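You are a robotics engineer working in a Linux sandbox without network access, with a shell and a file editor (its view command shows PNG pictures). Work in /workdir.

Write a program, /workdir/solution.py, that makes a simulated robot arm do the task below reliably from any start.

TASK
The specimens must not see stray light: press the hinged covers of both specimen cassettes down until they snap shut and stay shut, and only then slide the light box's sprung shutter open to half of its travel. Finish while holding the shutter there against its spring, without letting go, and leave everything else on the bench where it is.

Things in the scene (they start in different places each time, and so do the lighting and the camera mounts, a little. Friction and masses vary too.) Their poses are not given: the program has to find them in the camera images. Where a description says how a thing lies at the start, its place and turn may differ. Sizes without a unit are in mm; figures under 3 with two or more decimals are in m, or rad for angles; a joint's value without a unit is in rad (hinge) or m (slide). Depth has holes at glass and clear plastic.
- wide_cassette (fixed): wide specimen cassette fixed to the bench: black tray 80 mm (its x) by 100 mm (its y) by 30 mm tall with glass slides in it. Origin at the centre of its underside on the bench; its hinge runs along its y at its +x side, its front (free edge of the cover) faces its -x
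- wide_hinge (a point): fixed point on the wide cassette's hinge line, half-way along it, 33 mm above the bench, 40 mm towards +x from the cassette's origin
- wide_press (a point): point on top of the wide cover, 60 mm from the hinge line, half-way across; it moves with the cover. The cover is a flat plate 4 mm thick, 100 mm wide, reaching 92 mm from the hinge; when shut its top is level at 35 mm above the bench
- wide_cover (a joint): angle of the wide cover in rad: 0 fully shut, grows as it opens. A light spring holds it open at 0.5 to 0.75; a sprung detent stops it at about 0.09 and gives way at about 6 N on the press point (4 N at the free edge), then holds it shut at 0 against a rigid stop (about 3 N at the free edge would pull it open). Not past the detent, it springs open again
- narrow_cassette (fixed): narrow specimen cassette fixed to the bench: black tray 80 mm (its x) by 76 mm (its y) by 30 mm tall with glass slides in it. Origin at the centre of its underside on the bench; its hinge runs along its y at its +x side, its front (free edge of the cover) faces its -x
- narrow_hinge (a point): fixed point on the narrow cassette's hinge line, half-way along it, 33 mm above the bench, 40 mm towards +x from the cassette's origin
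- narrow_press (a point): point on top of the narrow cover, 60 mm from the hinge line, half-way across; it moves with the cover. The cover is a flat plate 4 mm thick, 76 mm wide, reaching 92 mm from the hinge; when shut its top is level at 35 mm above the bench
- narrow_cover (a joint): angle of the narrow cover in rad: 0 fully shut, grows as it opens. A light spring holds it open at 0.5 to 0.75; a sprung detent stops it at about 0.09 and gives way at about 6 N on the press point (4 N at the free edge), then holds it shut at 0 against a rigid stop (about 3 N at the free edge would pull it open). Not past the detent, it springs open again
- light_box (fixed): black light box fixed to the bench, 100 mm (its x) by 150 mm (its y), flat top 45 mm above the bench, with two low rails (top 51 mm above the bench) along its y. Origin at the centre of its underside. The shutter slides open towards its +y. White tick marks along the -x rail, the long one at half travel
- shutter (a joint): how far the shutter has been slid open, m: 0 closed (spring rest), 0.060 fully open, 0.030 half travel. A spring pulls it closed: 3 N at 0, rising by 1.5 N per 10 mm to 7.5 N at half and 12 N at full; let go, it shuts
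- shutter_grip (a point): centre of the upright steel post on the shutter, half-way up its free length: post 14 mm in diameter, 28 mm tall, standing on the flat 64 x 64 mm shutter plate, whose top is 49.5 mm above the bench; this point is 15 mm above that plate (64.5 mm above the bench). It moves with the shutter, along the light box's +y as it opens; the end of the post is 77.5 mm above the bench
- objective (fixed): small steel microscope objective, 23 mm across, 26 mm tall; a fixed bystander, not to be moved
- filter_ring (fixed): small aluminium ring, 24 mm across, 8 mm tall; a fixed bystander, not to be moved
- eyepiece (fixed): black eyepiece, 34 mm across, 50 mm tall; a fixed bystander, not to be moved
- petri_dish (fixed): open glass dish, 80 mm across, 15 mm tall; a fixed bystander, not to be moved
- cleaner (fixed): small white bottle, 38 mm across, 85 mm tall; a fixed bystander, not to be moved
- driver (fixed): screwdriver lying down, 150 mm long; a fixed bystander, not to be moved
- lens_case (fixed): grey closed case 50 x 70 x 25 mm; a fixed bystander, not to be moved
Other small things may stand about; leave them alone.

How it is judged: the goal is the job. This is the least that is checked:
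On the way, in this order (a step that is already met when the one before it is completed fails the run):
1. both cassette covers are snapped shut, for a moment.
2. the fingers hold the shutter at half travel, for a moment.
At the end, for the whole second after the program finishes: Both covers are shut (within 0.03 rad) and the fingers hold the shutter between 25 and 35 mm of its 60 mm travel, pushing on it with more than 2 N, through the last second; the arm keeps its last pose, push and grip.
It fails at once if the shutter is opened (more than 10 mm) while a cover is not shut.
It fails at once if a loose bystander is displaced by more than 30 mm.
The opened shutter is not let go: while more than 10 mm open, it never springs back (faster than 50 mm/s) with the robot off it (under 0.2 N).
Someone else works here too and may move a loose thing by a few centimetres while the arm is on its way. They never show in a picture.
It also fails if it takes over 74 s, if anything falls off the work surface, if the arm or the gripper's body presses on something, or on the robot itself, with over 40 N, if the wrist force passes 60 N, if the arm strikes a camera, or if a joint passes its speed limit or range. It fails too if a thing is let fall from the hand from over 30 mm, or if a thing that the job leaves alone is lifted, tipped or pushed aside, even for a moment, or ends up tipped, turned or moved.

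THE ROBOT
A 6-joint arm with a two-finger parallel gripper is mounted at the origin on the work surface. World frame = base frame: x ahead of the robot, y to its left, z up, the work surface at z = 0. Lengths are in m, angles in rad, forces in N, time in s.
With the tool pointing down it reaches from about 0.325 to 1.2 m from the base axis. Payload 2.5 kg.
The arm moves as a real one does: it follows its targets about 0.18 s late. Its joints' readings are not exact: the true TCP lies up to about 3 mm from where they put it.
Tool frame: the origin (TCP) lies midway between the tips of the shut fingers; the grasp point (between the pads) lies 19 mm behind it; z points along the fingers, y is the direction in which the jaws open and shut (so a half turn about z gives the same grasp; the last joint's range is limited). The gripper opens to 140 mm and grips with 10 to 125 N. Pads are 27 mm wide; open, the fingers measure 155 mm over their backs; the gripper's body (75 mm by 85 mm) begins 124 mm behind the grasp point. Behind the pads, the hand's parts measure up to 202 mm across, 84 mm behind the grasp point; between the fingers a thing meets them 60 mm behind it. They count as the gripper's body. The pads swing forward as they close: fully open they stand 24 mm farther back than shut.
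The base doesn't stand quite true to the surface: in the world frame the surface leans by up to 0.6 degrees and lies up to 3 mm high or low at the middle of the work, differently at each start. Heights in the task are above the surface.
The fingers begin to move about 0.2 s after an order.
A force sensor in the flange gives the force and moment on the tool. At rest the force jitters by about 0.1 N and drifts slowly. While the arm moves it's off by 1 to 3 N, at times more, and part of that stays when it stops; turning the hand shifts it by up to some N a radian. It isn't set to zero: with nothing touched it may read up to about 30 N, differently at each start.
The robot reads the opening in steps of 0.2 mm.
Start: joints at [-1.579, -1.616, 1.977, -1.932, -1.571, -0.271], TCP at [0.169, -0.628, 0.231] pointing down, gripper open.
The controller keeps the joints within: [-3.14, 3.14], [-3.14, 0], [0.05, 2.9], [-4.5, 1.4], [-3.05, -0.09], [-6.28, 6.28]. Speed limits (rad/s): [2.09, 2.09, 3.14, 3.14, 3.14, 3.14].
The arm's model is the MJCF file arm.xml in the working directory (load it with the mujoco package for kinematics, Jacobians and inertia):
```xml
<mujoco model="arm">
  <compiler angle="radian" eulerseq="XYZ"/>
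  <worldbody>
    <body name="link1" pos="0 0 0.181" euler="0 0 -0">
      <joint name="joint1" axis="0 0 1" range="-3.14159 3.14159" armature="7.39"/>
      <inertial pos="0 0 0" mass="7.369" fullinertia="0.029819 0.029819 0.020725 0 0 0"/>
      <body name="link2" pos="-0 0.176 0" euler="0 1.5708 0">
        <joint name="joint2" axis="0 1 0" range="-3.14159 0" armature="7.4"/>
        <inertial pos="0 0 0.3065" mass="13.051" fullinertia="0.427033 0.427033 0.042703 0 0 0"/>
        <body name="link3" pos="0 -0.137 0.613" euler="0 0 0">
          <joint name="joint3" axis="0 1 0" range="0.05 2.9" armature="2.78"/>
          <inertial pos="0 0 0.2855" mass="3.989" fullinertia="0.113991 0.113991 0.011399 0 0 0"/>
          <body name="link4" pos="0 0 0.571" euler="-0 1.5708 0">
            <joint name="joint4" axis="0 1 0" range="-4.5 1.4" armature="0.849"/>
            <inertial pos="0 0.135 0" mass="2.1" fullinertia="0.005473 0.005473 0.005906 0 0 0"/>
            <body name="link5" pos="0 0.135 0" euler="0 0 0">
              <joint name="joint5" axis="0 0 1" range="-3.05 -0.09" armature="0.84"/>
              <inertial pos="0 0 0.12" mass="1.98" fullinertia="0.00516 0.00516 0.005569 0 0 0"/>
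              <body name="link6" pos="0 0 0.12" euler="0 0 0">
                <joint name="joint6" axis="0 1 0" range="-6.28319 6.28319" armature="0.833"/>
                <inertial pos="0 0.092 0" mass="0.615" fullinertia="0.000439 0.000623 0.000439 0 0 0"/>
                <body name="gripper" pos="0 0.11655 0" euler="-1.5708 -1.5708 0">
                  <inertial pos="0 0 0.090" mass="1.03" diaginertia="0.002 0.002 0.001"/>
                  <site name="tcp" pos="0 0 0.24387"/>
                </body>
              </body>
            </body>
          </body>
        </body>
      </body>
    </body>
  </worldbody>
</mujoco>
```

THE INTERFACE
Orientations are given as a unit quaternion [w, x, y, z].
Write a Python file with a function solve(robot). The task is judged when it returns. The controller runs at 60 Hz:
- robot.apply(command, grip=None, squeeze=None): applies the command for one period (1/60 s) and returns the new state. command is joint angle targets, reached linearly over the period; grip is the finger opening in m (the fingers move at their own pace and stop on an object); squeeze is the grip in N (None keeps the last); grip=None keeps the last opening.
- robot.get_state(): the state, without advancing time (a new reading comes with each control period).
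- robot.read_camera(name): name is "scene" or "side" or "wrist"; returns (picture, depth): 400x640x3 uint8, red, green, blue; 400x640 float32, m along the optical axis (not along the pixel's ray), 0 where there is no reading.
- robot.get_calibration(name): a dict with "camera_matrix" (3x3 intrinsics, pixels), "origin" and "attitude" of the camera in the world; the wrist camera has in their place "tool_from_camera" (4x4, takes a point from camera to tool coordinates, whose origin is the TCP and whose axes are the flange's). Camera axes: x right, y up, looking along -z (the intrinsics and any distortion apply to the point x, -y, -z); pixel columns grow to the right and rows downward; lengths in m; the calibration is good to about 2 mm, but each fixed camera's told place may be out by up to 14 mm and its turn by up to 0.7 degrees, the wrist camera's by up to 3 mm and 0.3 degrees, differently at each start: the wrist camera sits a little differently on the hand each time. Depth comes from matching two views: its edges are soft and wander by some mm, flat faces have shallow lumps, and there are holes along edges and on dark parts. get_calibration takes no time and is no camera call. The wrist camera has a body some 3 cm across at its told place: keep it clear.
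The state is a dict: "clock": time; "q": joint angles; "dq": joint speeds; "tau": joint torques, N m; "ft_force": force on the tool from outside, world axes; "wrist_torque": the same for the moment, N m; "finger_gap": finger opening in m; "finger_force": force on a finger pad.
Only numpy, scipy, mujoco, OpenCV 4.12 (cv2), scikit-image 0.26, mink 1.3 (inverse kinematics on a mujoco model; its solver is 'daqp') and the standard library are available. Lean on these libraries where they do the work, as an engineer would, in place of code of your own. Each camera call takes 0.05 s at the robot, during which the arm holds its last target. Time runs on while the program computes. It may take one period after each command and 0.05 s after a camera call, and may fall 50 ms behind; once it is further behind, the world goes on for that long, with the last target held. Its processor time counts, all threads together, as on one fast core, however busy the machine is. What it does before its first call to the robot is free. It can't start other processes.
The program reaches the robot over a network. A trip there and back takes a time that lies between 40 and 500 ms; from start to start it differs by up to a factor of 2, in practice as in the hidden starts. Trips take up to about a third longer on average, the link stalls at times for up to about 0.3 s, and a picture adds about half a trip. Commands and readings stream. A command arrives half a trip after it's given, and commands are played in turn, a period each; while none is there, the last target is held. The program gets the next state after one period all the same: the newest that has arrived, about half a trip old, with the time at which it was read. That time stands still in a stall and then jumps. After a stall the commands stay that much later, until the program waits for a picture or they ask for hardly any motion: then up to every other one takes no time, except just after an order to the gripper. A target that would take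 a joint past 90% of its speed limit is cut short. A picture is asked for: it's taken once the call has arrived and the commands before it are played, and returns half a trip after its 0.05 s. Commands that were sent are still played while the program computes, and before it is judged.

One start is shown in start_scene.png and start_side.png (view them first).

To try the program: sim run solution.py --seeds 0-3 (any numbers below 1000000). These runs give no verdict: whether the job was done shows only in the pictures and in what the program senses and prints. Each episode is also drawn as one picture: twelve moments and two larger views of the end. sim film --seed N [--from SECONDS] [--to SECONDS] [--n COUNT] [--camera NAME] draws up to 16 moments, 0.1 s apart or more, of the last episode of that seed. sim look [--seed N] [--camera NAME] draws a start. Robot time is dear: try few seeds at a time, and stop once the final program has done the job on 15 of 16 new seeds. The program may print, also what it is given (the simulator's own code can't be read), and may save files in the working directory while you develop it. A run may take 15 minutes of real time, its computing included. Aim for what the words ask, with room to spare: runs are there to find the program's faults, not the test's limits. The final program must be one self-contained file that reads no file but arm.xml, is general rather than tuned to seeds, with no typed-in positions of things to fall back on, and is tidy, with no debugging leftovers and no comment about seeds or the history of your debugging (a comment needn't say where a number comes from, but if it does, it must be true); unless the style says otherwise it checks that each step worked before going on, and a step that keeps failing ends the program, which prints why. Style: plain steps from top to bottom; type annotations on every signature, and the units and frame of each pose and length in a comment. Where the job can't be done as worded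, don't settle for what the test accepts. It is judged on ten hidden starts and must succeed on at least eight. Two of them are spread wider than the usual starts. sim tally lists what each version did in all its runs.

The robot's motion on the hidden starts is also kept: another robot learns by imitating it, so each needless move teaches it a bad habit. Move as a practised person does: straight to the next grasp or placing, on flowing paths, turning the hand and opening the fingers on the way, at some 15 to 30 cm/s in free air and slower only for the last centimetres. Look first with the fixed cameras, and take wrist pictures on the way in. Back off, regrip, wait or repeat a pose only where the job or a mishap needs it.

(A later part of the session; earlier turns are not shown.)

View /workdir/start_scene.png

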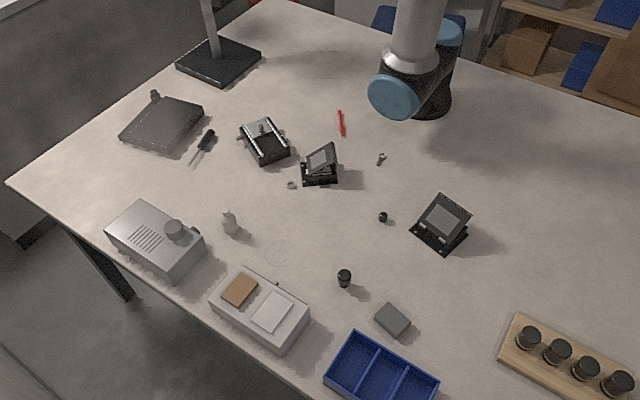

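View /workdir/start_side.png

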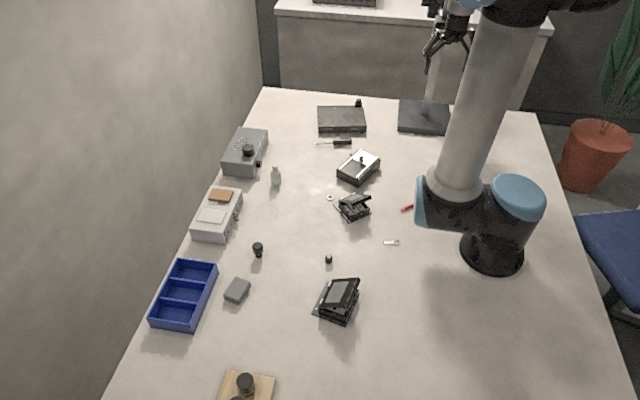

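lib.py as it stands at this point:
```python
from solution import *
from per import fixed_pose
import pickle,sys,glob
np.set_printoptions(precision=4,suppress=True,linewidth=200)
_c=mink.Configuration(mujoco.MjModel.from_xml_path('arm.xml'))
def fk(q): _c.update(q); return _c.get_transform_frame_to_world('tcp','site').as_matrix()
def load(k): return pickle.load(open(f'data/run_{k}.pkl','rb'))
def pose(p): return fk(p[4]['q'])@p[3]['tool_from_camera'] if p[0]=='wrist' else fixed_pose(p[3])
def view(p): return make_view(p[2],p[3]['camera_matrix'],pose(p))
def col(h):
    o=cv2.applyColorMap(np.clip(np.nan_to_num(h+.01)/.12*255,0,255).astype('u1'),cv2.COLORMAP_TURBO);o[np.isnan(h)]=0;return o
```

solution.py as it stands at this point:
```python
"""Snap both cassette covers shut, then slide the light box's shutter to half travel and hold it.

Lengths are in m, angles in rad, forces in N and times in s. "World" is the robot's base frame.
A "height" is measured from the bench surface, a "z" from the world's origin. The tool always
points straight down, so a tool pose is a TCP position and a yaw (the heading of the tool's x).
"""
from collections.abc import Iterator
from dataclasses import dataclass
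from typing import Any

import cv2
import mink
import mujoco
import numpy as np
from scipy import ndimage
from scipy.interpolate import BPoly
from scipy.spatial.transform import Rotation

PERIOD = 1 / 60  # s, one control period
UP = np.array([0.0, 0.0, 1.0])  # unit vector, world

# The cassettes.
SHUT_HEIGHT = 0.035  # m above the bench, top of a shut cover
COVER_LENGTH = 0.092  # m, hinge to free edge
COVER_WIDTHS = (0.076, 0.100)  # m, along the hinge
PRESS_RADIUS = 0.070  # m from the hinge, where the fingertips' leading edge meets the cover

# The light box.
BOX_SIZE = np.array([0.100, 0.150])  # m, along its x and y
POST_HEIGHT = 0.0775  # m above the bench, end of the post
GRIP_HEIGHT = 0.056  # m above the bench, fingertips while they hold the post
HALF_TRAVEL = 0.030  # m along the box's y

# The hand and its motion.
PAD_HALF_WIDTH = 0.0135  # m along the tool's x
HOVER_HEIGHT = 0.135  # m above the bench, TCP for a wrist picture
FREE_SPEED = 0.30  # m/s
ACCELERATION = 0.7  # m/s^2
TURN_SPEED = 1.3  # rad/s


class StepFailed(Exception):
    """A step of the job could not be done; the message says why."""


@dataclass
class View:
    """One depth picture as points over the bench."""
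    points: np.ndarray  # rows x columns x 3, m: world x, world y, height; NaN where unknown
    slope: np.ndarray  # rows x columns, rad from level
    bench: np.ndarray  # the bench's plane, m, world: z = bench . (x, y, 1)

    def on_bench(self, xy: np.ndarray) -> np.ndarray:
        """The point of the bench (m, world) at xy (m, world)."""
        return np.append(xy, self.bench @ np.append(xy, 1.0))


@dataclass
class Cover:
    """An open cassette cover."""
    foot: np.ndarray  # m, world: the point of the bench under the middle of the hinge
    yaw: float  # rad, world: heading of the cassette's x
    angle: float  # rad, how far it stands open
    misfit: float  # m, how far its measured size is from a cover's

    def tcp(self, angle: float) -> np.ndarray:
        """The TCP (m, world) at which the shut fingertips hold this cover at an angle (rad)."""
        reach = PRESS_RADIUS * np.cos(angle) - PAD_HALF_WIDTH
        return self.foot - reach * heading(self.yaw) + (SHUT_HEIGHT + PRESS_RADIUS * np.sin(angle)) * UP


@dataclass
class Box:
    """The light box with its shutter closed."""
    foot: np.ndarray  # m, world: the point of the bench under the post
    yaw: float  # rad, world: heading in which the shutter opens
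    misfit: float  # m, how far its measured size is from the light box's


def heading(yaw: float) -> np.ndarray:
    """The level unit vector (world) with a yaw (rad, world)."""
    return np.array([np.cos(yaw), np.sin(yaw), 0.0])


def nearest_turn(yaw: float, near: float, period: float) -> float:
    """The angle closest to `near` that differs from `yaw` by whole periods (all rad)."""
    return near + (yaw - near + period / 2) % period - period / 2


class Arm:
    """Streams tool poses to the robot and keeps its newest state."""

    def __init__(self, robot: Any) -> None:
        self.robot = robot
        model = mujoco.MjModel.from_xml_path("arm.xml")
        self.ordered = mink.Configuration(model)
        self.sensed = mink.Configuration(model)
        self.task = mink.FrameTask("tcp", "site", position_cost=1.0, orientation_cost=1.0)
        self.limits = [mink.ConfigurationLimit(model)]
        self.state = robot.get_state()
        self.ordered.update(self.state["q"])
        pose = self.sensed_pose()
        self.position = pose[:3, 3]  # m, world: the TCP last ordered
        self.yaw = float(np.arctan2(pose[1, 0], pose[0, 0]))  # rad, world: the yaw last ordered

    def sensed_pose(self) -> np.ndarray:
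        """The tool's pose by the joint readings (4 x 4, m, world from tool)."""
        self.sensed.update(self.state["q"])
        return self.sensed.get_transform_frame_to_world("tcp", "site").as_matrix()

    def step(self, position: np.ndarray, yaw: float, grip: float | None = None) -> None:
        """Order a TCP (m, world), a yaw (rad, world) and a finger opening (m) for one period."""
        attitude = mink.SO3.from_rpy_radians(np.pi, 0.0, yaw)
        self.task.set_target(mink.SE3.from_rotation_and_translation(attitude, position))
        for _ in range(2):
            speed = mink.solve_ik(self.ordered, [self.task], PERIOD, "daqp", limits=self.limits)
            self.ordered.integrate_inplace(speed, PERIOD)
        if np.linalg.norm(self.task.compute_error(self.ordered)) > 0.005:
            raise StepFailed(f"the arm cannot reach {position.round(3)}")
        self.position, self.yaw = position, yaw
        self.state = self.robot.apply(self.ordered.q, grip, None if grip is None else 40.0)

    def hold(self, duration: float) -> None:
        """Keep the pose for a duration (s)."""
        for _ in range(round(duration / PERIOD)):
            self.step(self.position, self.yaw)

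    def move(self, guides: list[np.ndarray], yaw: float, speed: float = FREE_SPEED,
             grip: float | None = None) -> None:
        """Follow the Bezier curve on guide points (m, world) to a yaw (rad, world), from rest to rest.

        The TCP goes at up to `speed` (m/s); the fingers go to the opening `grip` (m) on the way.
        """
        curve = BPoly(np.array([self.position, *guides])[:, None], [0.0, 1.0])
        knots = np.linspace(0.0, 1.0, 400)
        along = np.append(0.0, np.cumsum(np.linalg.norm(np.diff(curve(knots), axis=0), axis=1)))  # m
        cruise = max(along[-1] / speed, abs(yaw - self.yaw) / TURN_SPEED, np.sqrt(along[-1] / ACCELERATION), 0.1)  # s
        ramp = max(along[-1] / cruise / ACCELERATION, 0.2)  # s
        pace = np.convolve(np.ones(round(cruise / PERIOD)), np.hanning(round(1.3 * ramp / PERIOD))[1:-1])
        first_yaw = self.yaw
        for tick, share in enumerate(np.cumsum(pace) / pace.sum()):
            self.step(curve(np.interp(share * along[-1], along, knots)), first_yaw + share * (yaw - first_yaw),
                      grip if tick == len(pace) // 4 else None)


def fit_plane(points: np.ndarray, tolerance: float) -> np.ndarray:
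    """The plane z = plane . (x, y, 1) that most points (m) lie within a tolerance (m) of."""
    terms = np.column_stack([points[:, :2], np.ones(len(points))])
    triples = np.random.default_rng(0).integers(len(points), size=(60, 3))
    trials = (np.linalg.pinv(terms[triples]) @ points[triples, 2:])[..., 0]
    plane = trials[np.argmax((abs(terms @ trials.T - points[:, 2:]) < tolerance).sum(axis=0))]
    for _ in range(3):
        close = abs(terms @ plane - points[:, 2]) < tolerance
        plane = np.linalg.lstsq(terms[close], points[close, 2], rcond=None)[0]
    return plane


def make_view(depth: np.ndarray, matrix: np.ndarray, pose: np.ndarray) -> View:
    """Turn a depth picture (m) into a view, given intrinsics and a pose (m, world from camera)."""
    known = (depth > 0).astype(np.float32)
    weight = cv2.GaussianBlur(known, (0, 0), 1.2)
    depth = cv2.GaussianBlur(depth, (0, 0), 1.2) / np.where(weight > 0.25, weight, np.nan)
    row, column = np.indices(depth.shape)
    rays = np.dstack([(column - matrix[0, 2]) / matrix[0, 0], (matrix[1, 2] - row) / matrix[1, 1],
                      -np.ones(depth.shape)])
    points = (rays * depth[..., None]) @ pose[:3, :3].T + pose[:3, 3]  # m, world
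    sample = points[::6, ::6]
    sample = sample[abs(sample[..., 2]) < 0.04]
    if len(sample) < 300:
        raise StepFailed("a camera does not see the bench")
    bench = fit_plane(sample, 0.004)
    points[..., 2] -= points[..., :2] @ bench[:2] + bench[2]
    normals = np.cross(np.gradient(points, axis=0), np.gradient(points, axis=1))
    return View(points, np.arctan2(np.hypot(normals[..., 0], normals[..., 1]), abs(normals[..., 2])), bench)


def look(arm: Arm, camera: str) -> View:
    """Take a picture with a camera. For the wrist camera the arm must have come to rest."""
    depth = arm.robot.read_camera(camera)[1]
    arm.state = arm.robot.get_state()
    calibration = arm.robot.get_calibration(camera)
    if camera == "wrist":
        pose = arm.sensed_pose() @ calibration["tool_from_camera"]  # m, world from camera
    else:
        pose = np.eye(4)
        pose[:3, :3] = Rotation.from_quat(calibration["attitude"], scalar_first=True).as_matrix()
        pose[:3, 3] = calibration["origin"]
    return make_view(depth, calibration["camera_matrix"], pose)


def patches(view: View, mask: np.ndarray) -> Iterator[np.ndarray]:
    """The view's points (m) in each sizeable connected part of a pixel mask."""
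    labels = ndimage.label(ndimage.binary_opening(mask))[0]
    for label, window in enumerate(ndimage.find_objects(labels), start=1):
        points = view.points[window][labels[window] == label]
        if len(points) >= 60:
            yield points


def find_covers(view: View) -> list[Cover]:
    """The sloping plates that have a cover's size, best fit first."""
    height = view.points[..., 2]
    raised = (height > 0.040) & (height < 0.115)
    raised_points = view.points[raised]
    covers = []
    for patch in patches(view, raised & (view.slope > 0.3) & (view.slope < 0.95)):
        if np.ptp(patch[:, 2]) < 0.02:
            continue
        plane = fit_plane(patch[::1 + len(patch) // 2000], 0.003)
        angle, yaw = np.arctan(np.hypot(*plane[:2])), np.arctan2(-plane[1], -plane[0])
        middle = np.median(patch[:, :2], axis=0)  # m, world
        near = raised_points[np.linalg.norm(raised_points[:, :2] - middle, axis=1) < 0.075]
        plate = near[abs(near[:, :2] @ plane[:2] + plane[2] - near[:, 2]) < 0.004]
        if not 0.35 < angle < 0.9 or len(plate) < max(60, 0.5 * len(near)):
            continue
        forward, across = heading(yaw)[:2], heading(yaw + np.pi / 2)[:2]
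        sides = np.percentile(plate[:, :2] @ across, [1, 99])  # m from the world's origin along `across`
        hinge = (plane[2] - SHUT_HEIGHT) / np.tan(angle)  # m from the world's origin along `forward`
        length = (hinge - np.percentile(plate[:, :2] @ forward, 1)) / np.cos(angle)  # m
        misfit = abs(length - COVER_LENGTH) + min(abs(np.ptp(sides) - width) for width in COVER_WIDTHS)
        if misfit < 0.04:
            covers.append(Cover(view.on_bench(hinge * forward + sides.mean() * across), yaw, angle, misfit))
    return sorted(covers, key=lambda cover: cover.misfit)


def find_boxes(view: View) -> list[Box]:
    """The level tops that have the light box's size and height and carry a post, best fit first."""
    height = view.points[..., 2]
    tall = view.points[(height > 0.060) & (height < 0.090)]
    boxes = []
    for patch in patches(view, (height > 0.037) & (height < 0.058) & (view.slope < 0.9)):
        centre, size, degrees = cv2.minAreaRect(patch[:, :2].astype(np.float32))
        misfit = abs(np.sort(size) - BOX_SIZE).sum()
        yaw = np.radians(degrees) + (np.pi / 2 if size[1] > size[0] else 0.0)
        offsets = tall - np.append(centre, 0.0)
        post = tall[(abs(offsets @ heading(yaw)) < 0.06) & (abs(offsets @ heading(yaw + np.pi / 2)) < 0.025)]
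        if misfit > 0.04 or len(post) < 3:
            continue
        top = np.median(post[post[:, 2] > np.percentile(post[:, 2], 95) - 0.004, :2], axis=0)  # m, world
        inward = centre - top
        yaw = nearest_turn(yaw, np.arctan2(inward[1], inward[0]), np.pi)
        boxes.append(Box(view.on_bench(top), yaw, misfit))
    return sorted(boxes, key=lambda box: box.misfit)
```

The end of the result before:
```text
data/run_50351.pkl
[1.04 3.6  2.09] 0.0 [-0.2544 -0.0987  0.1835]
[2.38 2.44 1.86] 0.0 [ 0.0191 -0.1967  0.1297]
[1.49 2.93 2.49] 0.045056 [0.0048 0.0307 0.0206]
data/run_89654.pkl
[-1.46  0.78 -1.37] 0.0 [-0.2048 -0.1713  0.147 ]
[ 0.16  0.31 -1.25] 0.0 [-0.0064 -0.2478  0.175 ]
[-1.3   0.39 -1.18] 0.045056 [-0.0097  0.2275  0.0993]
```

```bash
cd /workdir; cat > ed.py <<'E'
s=open('solution.py').read()
def rep(a,b):
    global s
    assert s.count(a)==1,a
    s=s.replace(a,b)
rep('''POST_HEIGHT = 0.0775  # m above the bench, end of the post
GRIP_HEIGHT = 0.056 ''','''POST_DIAMETER = 0.014  # m
GRIP_HEIGHT = 0.057 ''')
rep('''TURN_SPEED = 1.3  # rad/s
''','''TURN_SPEED = 1.3  # rad/s
POST_OPENING = 0.045  # m between the pads on the way down to the post
SQUEEZE = 20.0  # N
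ATTEMPTS = 3  # tries at a step before giving up
''')
rep('''ACCELERATION =''','''APPROACH_SPEED = 0.15  # m/s
SLIDE_SPEED = 0.04  # m/s
ACCELERATION =''')
rep('else 40.0','else SQUEEZE')
rep('''    yaw: float  # rad, world: heading in which the shutter opens
''','''    yaw: float  # rad, world: heading in which the shutter opens
    to_centre: float  # m along that heading, from the post to the middle of the box
''')
a=s.index('def look(');b=s.index('def patches(')
s=s[:a]+'''def look_fixed(arm: Arm, camera: str) -> View:
    """Take a picture with a fixed camera."""
    depth = arm.robot.read_camera(camera)[1]
    calibration = arm.robot.get_calibration(camera)
    pose = np.eye(4)  # m, world from camera
    pose[:3, :3] = Rotation.from_quat(calibration["attitude"], scalar_first=True).as_matrix()
    pose[:3, 3] = calibration["origin"]
    return make_view(depth, calibration["camera_matrix"], pose)


def look_wrist(arm: Arm) -> View:
    """Take a wrist picture once the arm has caught up with its orders, and blank the hand out of it."""
    arm.hold(0.2)
    depth = arm.robot.read_camera("wrist")[1]
    calibration = arm.robot.get_calibration("wrist")
    mount = calibration["tool_from_camera"].copy()  # m, tool from camera
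    x, y, z = np.moveaxis(unproject(depth, calibration["camera_matrix"], mount), -1, 0)  # m, tool
    # The fingers are symmetric about the tool's y = 0, which shows up the mount's sideways error.
    fingers = (depth > 0) & (abs(x) < 0.025) & (abs(y) < 0.08) & (z > -0.10) & (z < -0.03)
    if fingers.sum() > 500:
        mount[1, 3] -= np.clip(np.percentile(y[fingers], [5, 10, 20, 80, 90, 95]).mean(), -0.004, 0.004)
    hand = (depth > 0) & (abs(x) < 0.05) & (abs(y) < 0.11) & (z < -0.002)
    depth = np.where(ndimage.binary_dilation(hand, iterations=6), np.float32(0), depth)
    return make_view(depth, calibration["camera_matrix"], tool_pose(arm.ordered) @ mount)


'''+s[b:]
rep('''    row, column = np.indices(depth.shape)
    rays = np.dstack([(column - matrix[0, 2]) / matrix[0, 0], (matrix[1, 2] - row) / matrix[1, 1],
                      -np.ones(depth.shape)])
    points = (rays * depth[..., None]) @ pose[:3, :3].T + pose[:3, 3]  # m, world
''','''    points = unproject(depth, matrix, pose)  # m, world
''')
rep('''def make_view(''','''def unproject(depth: np.ndarray, matrix: np.ndarray, pose: np.ndarray) -> np.ndarray:
    """Each pixel's point (m), in the frame in which the camera's pose (4 x 4, m) is given."""
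    row, column = np.indices(depth.shape, sparse=True)
    right, up = (column - matrix[0, 2]) / matrix[0, 0], (matrix[1, 2] - row) / matrix[1, 1]
    return cv2.transform(np.dstack([right * depth, up * depth, -depth]), pose[:3])


def make_view(''')
rep('''class Arm:''','''def tool_pose(joints: mink.Configuration) -> np.ndarray:
    """The tool's pose (4 x 4, m, world from tool) at the given joint angles."""
    return joints.get_transform_frame_to_world("tcp", "site").as_matrix()


class Arm:''')
rep('pose = self.sensed_pose()','pose = tool_pose(self.ordered)  # m, world from tool')
rep('''    def sensed_pose(self) -> np.ndarray:
        """The tool's pose by the joint readings (4 x 4, m, world from tool)."""
        self.sensed.update(self.state["q"])
        return self.sensed.get_transform_frame_to_world("tcp", "site").as_matrix()
''','''    def sensed_position(self) -> np.ndarray:
        """The TCP (m, world) by the newest joint readings."""
        self.sensed.update(self.state["q"])
        return tool_pose(self.sensed)[:3, 3]

    def force(self, readings: int) -> np.ndarray:
        """The median of the last few force readings (N, world), the sensor's offset included."""
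        return np.median(self.forces[-readings:], axis=0)
''')
rep('''        self.ordered.update(self.state["q"])
''','''        self.forces = [self.state["ft_force"]]  # N, world: one reading for each period so far
        self.ordered.update(self.state["q"])
''')
rep('''else SQUEEZE)
''','''else SQUEEZE)
        self.forces.append(self.state["ft_force"])
''')
s=s[:s.index('def find_boxes(')]+'''def box_tops(view: View) -> Iterator[tuple[np.ndarray, float, float]]:
    """Level tops like the light box's: centre (xy, m, world), long axis (rad, world) and misfit (m)."""
    height = view.points[..., 2]
    for patch in patches(view, (height > 0.037) & (height < 0.058) & (view.slope < 0.9)):
        centre, size, degrees = cv2.minAreaRect(patch[:, :2].astype(np.float32))
        misfit = abs(np.sort(size) - BOX_SIZE).sum()
        if misfit < 0.04:
            yield np.array(centre), np.radians(degrees) + (np.pi / 2 if size[1] > size[0] else 0.0), misfit


def find_boxes(view: View) -> list[Box]:
    """The tops like the light box's that carry a post towards one end."""
    height = view.points[..., 2]
    tall = view.points[(height > 0.060) & (height < 0.090)]
    boxes = []
    for centre, yaw, misfit in box_tops(view):
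        offsets = tall - np.append(centre, 0.0)  # m, world
        post = tall[(abs(offsets @ heading(yaw)) < 0.05) & (abs(offsets @ heading(yaw + np.pi / 2)) < 0.02)]
        if len(post) < 3:
            continue
        top = post[post[:, 2] > np.percentile(post[:, 2], 95) - 0.005, :2]  # m, world: the post's end
        if np.ptp(top, axis=0).max() > 2 * POST_DIAMETER:
            continue
        inward = centre - top.mean(axis=0)  # m, world
        yaw = nearest_turn(yaw, np.arctan2(inward[1], inward[0]), np.pi)
        boxes.append(Box(view.on_bench(top.mean(axis=0)), yaw, inward @ heading(yaw)[:2], misfit))
    return boxes


def merge[Thing: (Cover, Box)](sightings: list[Thing]) -> list[Thing]:
    """One entry for each thing sighted; first those that both cameras saw, then by fit."""
    groups: list[list[Thing]] = []
    for thing in sorted(sightings, key=lambda thing: thing.misfit):
        same = [group for group in groups if np.linalg.norm(group[0].foot - thing.foot) < 0.07]
        if same:
            same[0].append(thing)
        else:
            groups.append([thing])
    groups.sort(key=lambda group: len(group) < 2)
    # The bench is closer to z = 0 than the fixed cameras can tell.
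    return [replace(group[0], foot=np.mean([thing.foot for thing in group], axis=0) * (1 - UP)) for group in groups]


def survey(arm: Arm) -> tuple[list[Cover], Box]:
    """Find the covers and the light box with the fixed cameras; the covers come in the shorter order."""
    for _ in range(ATTEMPTS):
        views = [look_fixed(arm, camera) for camera in FIXED_CAMERAS]
        covers = merge([cover for view in views for cover in find_covers(view)])[:2]
        boxes = merge([box for view in views for box in find_boxes(view)])
        if len(covers) == 2 and boxes:
            covers.sort(key=lambda cover: np.linalg.norm(cover.foot - arm.position)
                        - np.linalg.norm(cover.foot - boxes[0].foot))
            return covers, boxes[0]
    raise StepFailed(f"the fixed cameras show {len(covers)} open covers and {len(boxes)} light boxes")


def hover_over(arm: Arm, point: np.ndarray, yaw: float, grip: float) -> None:
    """Arch over the clutter to hover above a point (m, world).

    On the way the hand turns to the yaw (rad, world) or its opposite and opens to `grip` (m).
    """
    goal = np.append(point[:2], HOVER_Z)  # m, world
    way = goal - arm.position  # m, world
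    if np.linalg.norm(way[:2]) < 0.05:
        guides = [np.append(arm.position[:2], HOVER_Z)]
    elif arm.position[2] < HOVER_Z:
        guides = [np.append(arm.position[:2], HOVER_Z), np.append(arm.position[:2], ARCH_Z), np.append(goal[:2], ARCH_Z)]
    else:
        # The parked hand has a stand close behind it: it sets off inwards and a little upwards.
        guides = [arm.position * [0.8, 0.8, 1.0] + 0.03 * UP, np.append(goal[:2], ARCH_Z)]
    outward = np.arctan2(goal[1], goal[0])  # rad, world: keeps the wrist camera on the side away from the base
    arm.move([*guides, goal], nearest_turn(yaw, outward, np.pi), grip=grip)


def look_closely[Thing: (Cover, Box)](arm: Arm, thing: Thing, find: Callable[[View], list[Thing]]) -> tuple[Thing, View]:
    """Find a thing again with the wrist camera; the view that shows it comes with it."""
    for _ in range(ATTEMPTS):
        view = look_wrist(arm)
        found = [seen for seen in find(view) if np.linalg.norm(seen.foot - thing.foot) < 0.04]
        if found:
            return min(found, key=lambda seen: seen.misfit), view
    raise StepFailed(f"the wrist camera shows no {type(thing).__name__.lower()} at {thing.foot.round(3)}")


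def press_cover(arm: Arm, cover: Cover) -> bool:
    """Swing a cover down with the shut fingertips and ease it on to its stop; True if the stop was felt."""
    unloaded = arm.force(12)[2]  # N
    first = len(arm.forces)
    arm.move([cover.tcp(cover.angle), cover.tcp(0.3), cover.tcp(0.04)], arm.yaw, APPROACH_SPEED)
    for _ in range(round(5.0 / PERIOD)):
        # The push rises at the detent, falls as it gives way, and rises again at the stop.
        push = ndimage.median_filter(np.array(arm.forces[first:])[:, 2], 3) - unloaded  # N
        eased = np.flatnonzero(push < np.maximum.accumulate(push) - 4.0)
        at_stop = len(eased) > 0 and push[-1] > push[eased[0]:].min() + 4.0
        lead = arm.sensed_position()[2] - arm.position[2]  # m that the order is below the reading
        if push[-1] > 14.0 or (at_stop and lead < 1.5 * PRESS_LEAD):
            return True
        if arm.position[2] < cover.tcp(0.0)[2] - 0.006:
            break
        arm.step(arm.position - np.clip(PRESS_LEAD - lead, 0.0, PRESS_SPEED * PERIOD) * UP, arm.yaw)
    return False


def looks_shut(view: View, cover: Cover) -> bool | None:
    """Whether a view shows the cover lying flat; None if the cover is hidden."""
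    middle = cover.tcp(0.0)  # m, world
    near = np.hypot(view.points[..., 0] - middle[0], view.points[..., 1] - middle[1]) < 0.025
    heights = view.points[near & (view.slope < 1.0), 2]  # m above the bench
    heights = heights[(heights > 0.02) & (heights < 0.115)]
    return None if len(heights) < 60 else bool(np.percentile(heights, 90) < SHUT_HEIGHT + 0.010)


def still_open(arm: Arm, covers: list[Cover], wrist_view: View) -> list[Cover]:
    """The covers seen to stand open. A fixed camera is asked only about covers hidden so far."""
    shut = [looks_shut(wrist_view, cover) for cover in covers]
    for camera in FIXED_CAMERAS:
        if None in shut:
            view = look_fixed(arm, camera)
            shut = [looks_shut(view, cover) if known is None else known for cover, known in zip(covers, shut)]
    return [cover for cover, known in zip(covers, shut) if known is False]


def shut_cover(arm: Arm, cover: Cover) -> Cover:
    """Go to a cover and press it shut; returns the cover as the wrist camera saw it."""
    hover_over(arm, cover.tcp(cover.angle), cover.yaw, grip=0.0)
    cover, _ = look_closely(arm, cover, find_covers)
    for _ in range(ATTEMPTS):
        if press_cover(arm, cover):
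            return cover
        hover_over(arm, cover.tcp(cover.angle), arm.yaw, grip=0.0)
        if looks_shut(look_wrist(arm), cover):
            return cover
    raise StepFailed(f"the cover at {cover.foot.round(3)} does not snap shut")


def hover_over_post(arm: Arm, box: Box) -> tuple[Box, View]:
    """Go above the shutter's post with the jaws open along its travel, and look at it from there."""
    hover_over(arm, box.foot, box.yaw - np.pi / 2, grip=POST_OPENING)
    return look_closely(arm, box, find_boxes)


def grip_post(arm: Arm, box: Box) -> Box:
    """Come down round the post and close on it; returns the box as last seen."""
    for _ in range(ATTEMPTS):
        # Aiming a little ahead of the post keeps the pads from forcing the shutter into its closed stop.
        goal = box.foot + 0.001 * heading(box.yaw) + GRIP_HEIGHT * UP  # m, world
        arm.move([goal + 0.05 * UP, goal + 0.03 * UP, goal], nearest_turn(box.yaw - np.pi / 2, arm.yaw, np.pi),
                 APPROACH_SPEED)
        arm.step(arm.position, arm.yaw, grip=0.0)
        gaps = []  # m
        for _ in range(round(2.5 / PERIOD)):
            arm.hold(PERIOD)
            gaps.append(arm.state["finger_gap"])
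            if len(gaps) >= 8 and np.allclose(gaps[-8:], POST_DIAMETER, atol=0.004):
                return box
        arm.step(arm.position, arm.yaw, grip=POST_OPENING)
        arm.hold(0.5)
        box, _ = hover_over_post(arm, box)
    raise StepFailed("the fingers do not close on the shutter's post")


def measure_travel(arm: Arm, box: Box) -> float:
    """How far (m) the held shutter is open, by where the wrist camera sees the box under the fingers."""
    for _ in range(ATTEMPTS):
        for centre, _, _ in box_tops(look_wrist(arm)):
            offset = arm.position[:2] - centre  # m, world
            if np.linalg.norm(offset) < 0.05:
                return box.to_centre + offset @ heading(box.yaw)[:2]
    raise StepFailed("the wrist camera cannot confirm the shutter's travel; still holding it")


def slide_shutter(arm: Arm, box: Box) -> float:
    """Slide the held shutter to half travel; returns the travel (m) seen there."""
    arm.move([box.foot + HALF_TRAVEL * heading(box.yaw) + GRIP_HEIGHT * UP], arm.yaw, SLIDE_SPEED)
    travel = measure_travel(arm, box)
    if abs(arm.state["finger_gap"] - POST_DIAMETER) > 0.004:
        raise StepFailed("the post has slipped out of the fingers")
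    return travel


def do_job(arm: Arm) -> None:
    """The whole job, step by step."""
    # 1. Find everything with the fixed cameras.
    covers, box = survey(arm)

    # 2. Press both covers shut.
    covers = [shut_cover(arm, cover) for cover in covers]

    # 3. From above the light box, see that they have stayed shut.
    for _ in range(ATTEMPTS):
        box, view = hover_over_post(arm, box)
        sprung = still_open(arm, covers, view)
        if not sprung:
            break
        for cover in sprung:
            shut_cover(arm, cover)
    else:
        raise StepFailed("a cover keeps springing open, so the shutter stays closed")

    # 4. Take the post, slide the shutter to half travel and keep holding it.
    box = grip_post(arm, box)
    travel = slide_shutter(arm, box)
    print(f"Both covers are shut; holding the shutter {travel * 1000:.1f} mm open.")


def solve(robot: Any) -> None:
    """Do the job, or print why it had to stop."""
    try:
        do_job(Arm(robot))
    except StepFailed as failure:
        print(f"Stopped: {failure}.")
'''
rep('import Iterator','import Callable, Iterator')
rep('import dataclass','import dataclass, replace')
rep('HOVER_HEIGHT = 0.135  # m above the bench, TCP for a wrist picture','HOVER_Z = 0.135  # m, world: the TCP for a wrist picture\nARCH_Z = 0.175  # m, world: guide points of a path from one thing to the next')
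rep('''meets the cover
''','''meets the cover
PRESS_SPEED = 0.003  # m/s over the last millimetres before the rigid stop
PRESS_LEAD = 0.001  # m that the order may run below the late reading there, which bounds the force
''')
rep('''unit vector, world
''','''unit vector, world
FIXED_CAMERAS = ("scene", "side")
''')
rep("    return sorted(covers, key=lambda cover: cover.misfit)","    return covers")
rep("a cover's size, best fit first","a cover's size")
open('solution.py','w').write(s)
E
python ed.py
cat >> lib.py <<'E'
class FA:
    def __init__(s,L,p):
        s.p=p;s.robot=s;s.ordered=mink.Configuration(_c.model)
        s.ordered.update(L[p[5]-1][0]); s.position=tool_pose(s.ordered)[:3,3]
    def hold(s,t):pass
    def read_camera(s,n):return s.p[1],s.p[2]
    def get_calibration(s,n):return s.p[3]
def vw(L,p): return look_wrist(FA(L,p)) if p[0]=='wrist' else look_fixed(FA(L,p),p[0])
E
cat > t4.py <<'E'
from lib import *
for k in sys.argv[1:]:
    L,P=load(k);print(k);C=[]
    for p in P:
        v=vw(L,p);c=find_covers(v)
        print(p[0],[looks_shut(v,x) for x in C],[(x.foot,round(float(x.misfit),3)) for x in c],find_boxes(v),list(box_tops(v)))
        if p[0]=='wrist' and len(C)<2:C+=[min(c,key=lambda x:np.linalg.norm(x.foot-FA(L,p).position))]
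E
python t4.py 50351 89654
```

```text
50351
scene [] [(array([ 0.6031, -0.3263,  0.0039]), 0.013), (array([0.516 , 0.1404, 0.0112]), 0.015)] [Box(foot=array([ 0.4821, -0.0817,  0.0083]), yaw=np.float64(1.4807191639807105), to_centre=np.float64(0.009877949026568402), misfit=np.float64(0.00641757994890213))] [(array([ 0.4818, -0.0718]), np.float64(1.4807191639807105), np.float64(0.00641757994890213))]
wrist [] [(array([ 0.6153, -0.3239, -0.0009]), 0.01)] [] []
wrist [None] [(array([0.5277, 0.1406, 0.002 ]), 0.006)] [] []
wrist [True, True] [] [Box(foot=array([ 0.4946, -0.0789,  0.001 ]), yaw=np.float64(1.4953151509671079), to_centre=np.float64(0.012285523312938347), misfit=np.float64(0.021873772144317627))] [(array([ 0.4907, -0.0663]), np.float64(1.4953151509671079), np.float64(0.021873772144317627))]
scene [True, True] [] [Box(foot=array([ 0.482 , -0.081 ,  0.0084]), yaw=np.float64(1.4909539583659939), to_centre=np.float64(0.010372684065543742), misfit=np.float64(0.004836432635784149))] [(array([ 0.4816, -0.0705]), np.float64(1.490953958365994), np.float64(0.004836432635784149))]
side [True, True] [] [Box(foot=array([ 0.4801, -0.1032, -0.0092]), yaw=np.float64(1.5047762970557232), to_centre=np.float64(0.039399231880320594), misfit=np.float64(0.011827063560485851))] [(array([ 0.49  , -0.0643]), np.float64(1.5047762970557232), np.float64(0.011827063560485851))]
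89654
scene [] [(array([ 0.6191, -0.0822, -0.006 ]), 0.019), (array([ 0.5473,  0.1959, -0.004 ]), 0.019)] [Box(foot=array([ 0.4709, -0.3473, -0.0066]), yaw=np.float64(1.430258386594216), to_centre=np.float64(0.01157282491356943), misfit=np.float64(0.004286591708660137))] [(array([ 0.4698, -0.3354]), np.float64(1.430258386594216), np.float64(0.004286591708660137))]
wrist [] [(array([ 0.6074, -0.0847, -0.0026]), 0.008), (array([ 0.5401,  0.1946, -0.0006]), 0.007)] [Box(foot=array([ 0.4616, -0.3476, -0.0013]), yaw=np.float64(1.4744012137686608), to_centre=np.float64(0.004411791973360401), misfit=np.float64(0.017662693560123455))] [(array([ 0.455 , -0.3425]), np.float64(1.474401213768661), np.float64(0.017662693560123455))]
wrist [True] [(array([ 0.5405,  0.1944, -0.0022]), 0.01)] [] []
wrist [True, None] [] [Box(foot=array([ 0.4612, -0.3494, -0.0009]), yaw=np.float64(1.4874993057999433), to_centre=np.float64(0.012397451759681785), misfit=np.float64(0.02187260240316391))] [(array([ 0.4573, -0.3366]), np.float64(1.4874993057999433), np.float64(0.02187260240316391))]
scene [True, True] [] [Box(foot=array([ 0.4549, -0.3658, -0.0067]), yaw=np.float64(1.5262208691013681), to_centre=np.float64(0.029962124027283123), misfit=np.float64(0.0014304697513580211))] [(array([ 0.472 , -0.3366]), np.float64(1.5262208691013683), np.float64(0.0014304697513580211))]
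side [True, True] [] [Box(foot=array([ 0.4578, -0.3589, -0.005 ]), yaw=np.float64(1.4726833417075054), to_centre=np.float64(0.012681722274091135), misfit=np.float64(0.017534282803535473))] [(array([ 0.5702, -0.6066]), np.float64(1.7675425954228965), np.float64(0.023249301314353932)), (array([ 0.4583, -0.3462]), np.float64(1.4726833417075054), np.float64(0.017534282803535473))]
```

```bash
cd /workdir; cat solution.py wrap.txt > dbg.py; sim run dbg.py --seeds 0-1
cat > t5.py <<'E'
from lib import *
import os
rows=[]
def ortho(L,p,c,yaw,z):
    T=fk(L[p[5]-1][0])@p[3]['tool_from_camera'];K=p[3]['camera_matrix']
    v,u=np.mgrid[:240,:360];X=np.append(c,z)+((u-180)*.0005)[...,None]*heading(yaw)+((v-120)*.0005)[...,None]*heading(yaw-np.pi/2)
    Y=(X-T[:3,3])@T[:3,:3]
    return cv2.remap(p[1][...,::-1].copy(),(K[0,2]-K[0,0]*Y[...,0]/Y[...,2]).astype('f4'),(K[1,2]+K[1,1]*Y[...,1]/Y[...,2]).astype('f4'),cv2.INTER_CUBIC)
fs=sorted(glob.glob('data/run_*'),key=os.path.getmtime)[-int(sys.argv[1]):]
for f in fs:
    L,P=pickle.load(open(f,'rb'));print(f,[(p[0],round(p[4]['clock'],1)) for p in P])
    W=[p for p in P if p[0]=='wrist'];F=np.array([l[2]['ft_force'] for l in L]);Z=np.array([fk(l[2]['q'])[2,3] for l in L])
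    for a,b in zip(W[:2],W[1:3]):
        c=min(find_covers(vw(L,a)),key=lambda x:np.linalg.norm(x.foot-FA(L,a).position))
        f=F[a[5]:b[5]]-F[a[5]+1];z=(Z[a[5]:b[5]]-c.tcp(0)[2])*1e3;m=z.argmin()
        print('  cover',c.foot,'yaw %.2f ang %.2f mis %.3f zmin %.1f Fz there %.1f |F|max %.1f, t(<7mm) %.2f'%(c.yaw,c.angle,c.misfit,z[m],f[m-10:m+10,2].max(),np.linalg.norm(f,axis=1).max(),(z<7).sum()/60))
        if len(sys.argv)>2: print('   ',' '.join('%.1f:%.0f'%(z[i],f[i,2]) for i in range(0,m+20,3)))
    b=min(find_boxes(vw(L,W[2])),key=lambda b:b.misfit);f=F[W[2][5]:]-F[W[2][5]+1];B=np.array([heading(b.yaw),heading(b.yaw-np.pi/2),UP])
    print('  box',b.foot,'yaw %.3f toc %.4f mis %.3f'%(b.yaw,b.to_centre,b.misfit),'Fend',(B@f[-5:].mean(0)).round(1),'Fmax',abs(f@B.T).max(0).round(1),'gap',L[-1][2]['finger_gap'])
    if len(sys.argv)>2:
        for i in range(0,len(f),8): l=L[W[2][5]+i][2];print('    ',l['clock'],(B@(fk(l['q'])[:3,3]-b.foot)*1e3).round(1),(B@f[i]).round(1),l['finger_gap'],round(l['finger_force'],1))
    c=(b.foot+b.to_centre*heading(b.yaw))[:2]
    rows.append(np.hstack([ortho(L,p,c,b.yaw,b.foot[2]+.05) for p in (W[2],W[-1])]))
if len(rows)%2: rows.append(rows[0]*0)
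im=np.vstack([np.hstack(rows[i:i+2]) for i in range(0,len(rows),2)])
if len(sys.argv)>2: im=np.vstack([im,cv2.resize(np.hstack([W[-1][1][...,::-1],col(vw(L,W[-1]).points[...,2])]),(1440,450))])
cv2.imwrite('pics/a.png',im)
E
python t5.py 2 v
```

View /workdir/pics/a.png

```text
seed 0: ran (17.15 s, 0.34 s of it while the program computed)
  peaks (forces smoothed over 0.04 s; joint_speed as a share of its limit): {'wrist_N': 22.0, 'joint_speed': 0.36}
  printed:
    Both covers are shut; holding the shutter 29.6 mm open.
    key 50351
seed 1: ran (17.97 s, 0.29 s of it while the program computed)
  peaks (forces smoothed over 0.04 s; joint_speed as a share of its limit): {'wrist_N': 18.63, 'joint_speed': 0.42}
  printed:
    Both covers are shut; holding the shutter 28.0 mm open.
    key 89654
seed 0 drawn, picture: /workdir/pics/film_10_0.png
seed 1 drawn, picture: /workdir/pics/film_10_1.png
2 run
data/run_50351.pkl [('scene', 0.1), ('side', 0.4), ('wrist', 3.2), ('wrist', 8.4), ('wrist', 13.0), ('wrist', 15.7)]
  cover [ 0.6157 -0.3237 -0.001 ] yaw -0.69 ang 0.53 mis 0.011 zmin 0.1 Fz there 15.6 |F|max 17.7, t(<7mm) 1.75
    101.1:0 101.1:1 101.1:0 101.0:0 101.0:0 100.7:1 99.9:0 98.7:-0 95.7:1 89.3:0 83.3:1 76.7:1 68.5:-0 61.3:0 53.9:0 46.6:2 41.7:1 31.9:0 27.1:1 19.0:1 14.1:0 9.0:-1 6.3:0 5.0:9 4.0:6 3.6:6 3.4:5 3.2:5 3.1:5 3.0:5 2.9:3 2.8:4 2.7:3 2.5:4 2.4:3 2.2:2 2.1:2 1.9:1 1.7:1 1.6:1 1.4:1 1.3:1 1.2:0 1.0:0 0.8:-0 0.7:1 0.5:1 0.5:2 0.3:6 0.3:8 0.2:11 0.1:13 0.1:15 0.1:13 0.4:3 0.8:-0 2.6:-1 7.6:-1 14.0:-1
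  cover [0.5279 0.1406 0.0019] yaw -0.73 ang 0.62 mis 0.007 zmin -0.2 Fz there 18.0 |F|max 20.2, t(<7mm) 1.92
    98.1:0 98.1:0 98.1:0 98.1:0 98.1:-0 97.9:1 96.8:1 95.9:1 90.7:0 86.4:1 80.4:1 73.7:1 65.6:1 58.4:1 51.1:0 45.0:-1 38.9:0 30.4:1 23.3:1 16.8:1 14.0:0 8.0:-1 5.6:4 4.8:9 3.9:6 3.5:4 3.3:4 3.2:4 3.1:4 3.1:4 3.0:5 2.8:3 2.7:3 2.6:3 2.5:3 2.3:3 2.2:3 2.0:2 1.9:3 1.7:2 1.6:2 1.4:2 1.3:1 1.1:0 0.9:0 0.7:-0 0.6:0 0.5:0 0.3:0 0.2:3 0.1:5 0.0:8 -0.1:11 -0.1:14 -0.2:17 -0.2:18 -0.2:13 0.1:4 1.3:-1 3.3:-3 8.3:-4 16.4:-2
  box [ 0.4942 -0.0792  0.0009] yaw 1.487 toc 0.0132 mis 0.020 Fend [ -8.  -13.3  14.9] Fmax [ 8.1 13.7 15. ] gap 0.012496
     13.0917 [ -1.2  -8.8 134.2] [ 0.3 -0.1 -0.2] 0.045056 0.0
     13.2333 [ -1.3  -8.8 134.1] [ 0.2  0.  -0.2] 0.045056 0.0
     13.375 [ -1.2  -8.5 133.5] [ 0.3 -0.2  0.3] 0.045056 0.0
     13.5083 [ -0.8  -6.2 126.2] [ 0.8 -0.6  0.4] 0.045056 0.0
     13.6167 [ -0.2  -3.5 114.1] [ 0.6 -0.7 -0.9] 0.045056 0.0
     13.7583 [ 0.5 -1.  94.2] [-0.1  0.   0.1] 0.045056 0.0
     13.9 [ 0.8 -0.1 73.7] [-0.8 -1.  -0.4] 0.045056 0.0
     14.0333 [ 1.  -0.3 61.4] [ 0.5 -0.7 -0.8] 0.045056 0.0
     14.175 [ 1.  -0.1 57.8] [ 0.4 -0.4 -0.3] 0.041007999999999996 0.0
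     14.3 [ 0.9  0.  57.3] [-1.6 -3.9  7.6] 0.012496 22.5
     14.4333 [ 0.6  0.1 57.3] [-3.4 -5.2  6.9] 0.012496 22.5
     14.5667 [ 0.6  0.1 57.3] [-3.1 -5.6  8.2] 0.012496 22.5
     14.6917 [ 0.8  0.1 57.3] [-3.8 -5.9  7.6] 0.012496 22.5
     14.8333 [ 3.2  0.  57.3] [-4.5 -7.3  8.1] 0.012496 22.6
     14.975 [ 7.8  0.  57.3] [-4.7 -8.3  9.6] 0.012496 22.7
     15.1 [12.4 -0.  57.3] [-5.  -9.4 11.6] 0.012496 22.8
     15.225 [17.3 -0.1 57.3] [ -6.2 -10.6  12.7] 0.012496 22.9
     15.375 [23.1 -0.1 57.3] [ -7.8 -11.7  13.9] 0.012496 23.1
     15.5 [27.  -0.2 57.3] [ -8.1 -12.8  15. ] 0.012496 23.2
data/run_89654.pkl [('scene', 0.1), ('side', 0.4), ('wrist', 4.4), ('wrist', 9.0), ('wrist', 13.7), ('scene', 13.9), ('wrist', 16.6)]
  cover [ 0.5409  0.1947 -0.0022] yaw -0.45 ang 0.56 mis 0.008 zmin 0.3 Fz there 17.8 |F|max 19.9, t(<7mm) 1.67
    102.4:1 102.3:0 102.3:0 102.2:-0 102.2:0 101.9:0 100.5:1 97.6:2 95.4:2 89.2:1 81.8:0 75.0:1 67.0:1 59.9:1 54.0:1 47.9:2 39.4:-1 33.2:0 23.6:0 18.0:-0 11.7:-0 8.6:-0 6.1:3 5.1:9 4.1:5 3.6:4 3.3:3 3.2:3 3.1:3 3.0:3 2.9:3 2.8:3 2.7:4 2.6:3 2.4:2 2.2:3 2.1:2 2.0:2 1.8:1 1.6:2 1.5:1 1.4:1 1.2:1 1.1:0 0.9:0 0.7:2 0.7:4 0.5:8 0.5:12 0.4:13 0.3:17 0.3:18 0.4:11 0.8:-0 1.8:-0 5.6:-2 9.7:-2 18.2:-1
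  cover [ 0.6072 -0.086  -0.0026] yaw -0.19 ang 0.63 mis 0.007 zmin 0.2 Fz there 16.8 |F|max 18.7, t(<7mm) 1.78
    102.6:-0 102.6:0 102.6:0 102.6:0 102.5:0 102.3:1 101.4:1 98.9:1 96.6:2 89.7:0 83.6:1 76.9:0 72.2:-0 62.7:1 55.5:1 49.5:2 44.6:1 37.4:0 27.8:-0 20.9:0 13.9:1 10.2:-0 7.2:1 5.2:10 4.6:7 3.9:6 3.6:5 3.3:4 3.3:4 3.2:4 3.1:4 3.1:3 2.9:4 2.8:3 2.7:3 2.5:2 2.4:2 2.3:3 2.1:2 2.0:2 1.9:1 1.7:1 1.6:1 1.4:0 1.2:0 1.0:0 0.9:-0 0.7:0 0.6:3 0.5:6 0.5:8 0.4:11 0.3:14 0.2:16 0.2:16 0.5:4 1.2:-0 3.7:-1 7.1:-1 14.1:-2
  box [ 0.4609 -0.3492 -0.001 ] yaw 1.482 toc 0.0124 mis 0.020 Fend [-7.  -1.3 -0.5] Fmax [7.5 3.4 6.2] gap 0.012496
     13.9417 [ -4.6   4.7 136. ] [-0.   0.3 -0.1] 0.045056 0.0
     14.0833 [ -4.6   4.7 136. ] [0.2 0.2 0.3] 0.045056 0.0
     14.2167 [ -4.6   4.7 135.5] [-0.4  0.4  0.7] 0.045056 0.0
     14.35 [ -3.4   3.7 127.9] [-0.6  0.1  1.6] 0.045056 0.0
     14.4833 [ -1.4   2.  111.7] [ 0.8 -0.9 -0.5] 0.045056 0.0
     14.6083 [ 0.   0.9 93.8] [0.4 0.3 0.5] 0.045056 0.0
     14.75 [ 0.7  0.3 74. ] [-0.4  0.7 -1. ] 0.045056 0.0
     14.8833 [ 1.1 -0.1 61.7] [-0.2  0.4  0.1] 0.045056 0.0
     15.0083 [ 1.1 -0.1 58.1] [-0.8  0.1  0.2] 0.042592 0.0
     15.1417 [ 0.9 -0.  57.3] [-5.3 -1.2  6.2] 0.012496 22.4
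     15.275 [ 0.7  0.  57.3] [-0.9 -3.4  5.2] 0.012496 22.4
     15.3917 [ 0.7  0.  57.3] [-1.  -3.4  5.7] 0.012496 22.4
     15.5333 [ 0.8  0.  57.3] [-3.9 -3.1  3.4] 0.012496 22.3
     15.6833 [ 3.4  0.  57.3] [-3.7 -3.   2.4] 0.012496 22.2
     15.8167 [ 7.   0.  57.3] [-4.9 -2.5  1.4] 0.012496 22.2
     15.9417 [11.4  0.  57.3] [-5.6 -1.7  1.8] 0.012496 22.1
     16.075 [16.6  0.1 57.3] [-6.8 -2.4  0.2] 0.012496 22.1
     16.2083 [21.9  0.1 57.3] [-7.  -2.2 -0.4] 0.012496 22.0
     16.35 [26.8  0.1 57.3] [-7.5 -1.6 -0.7] 0.012496 22.0
```

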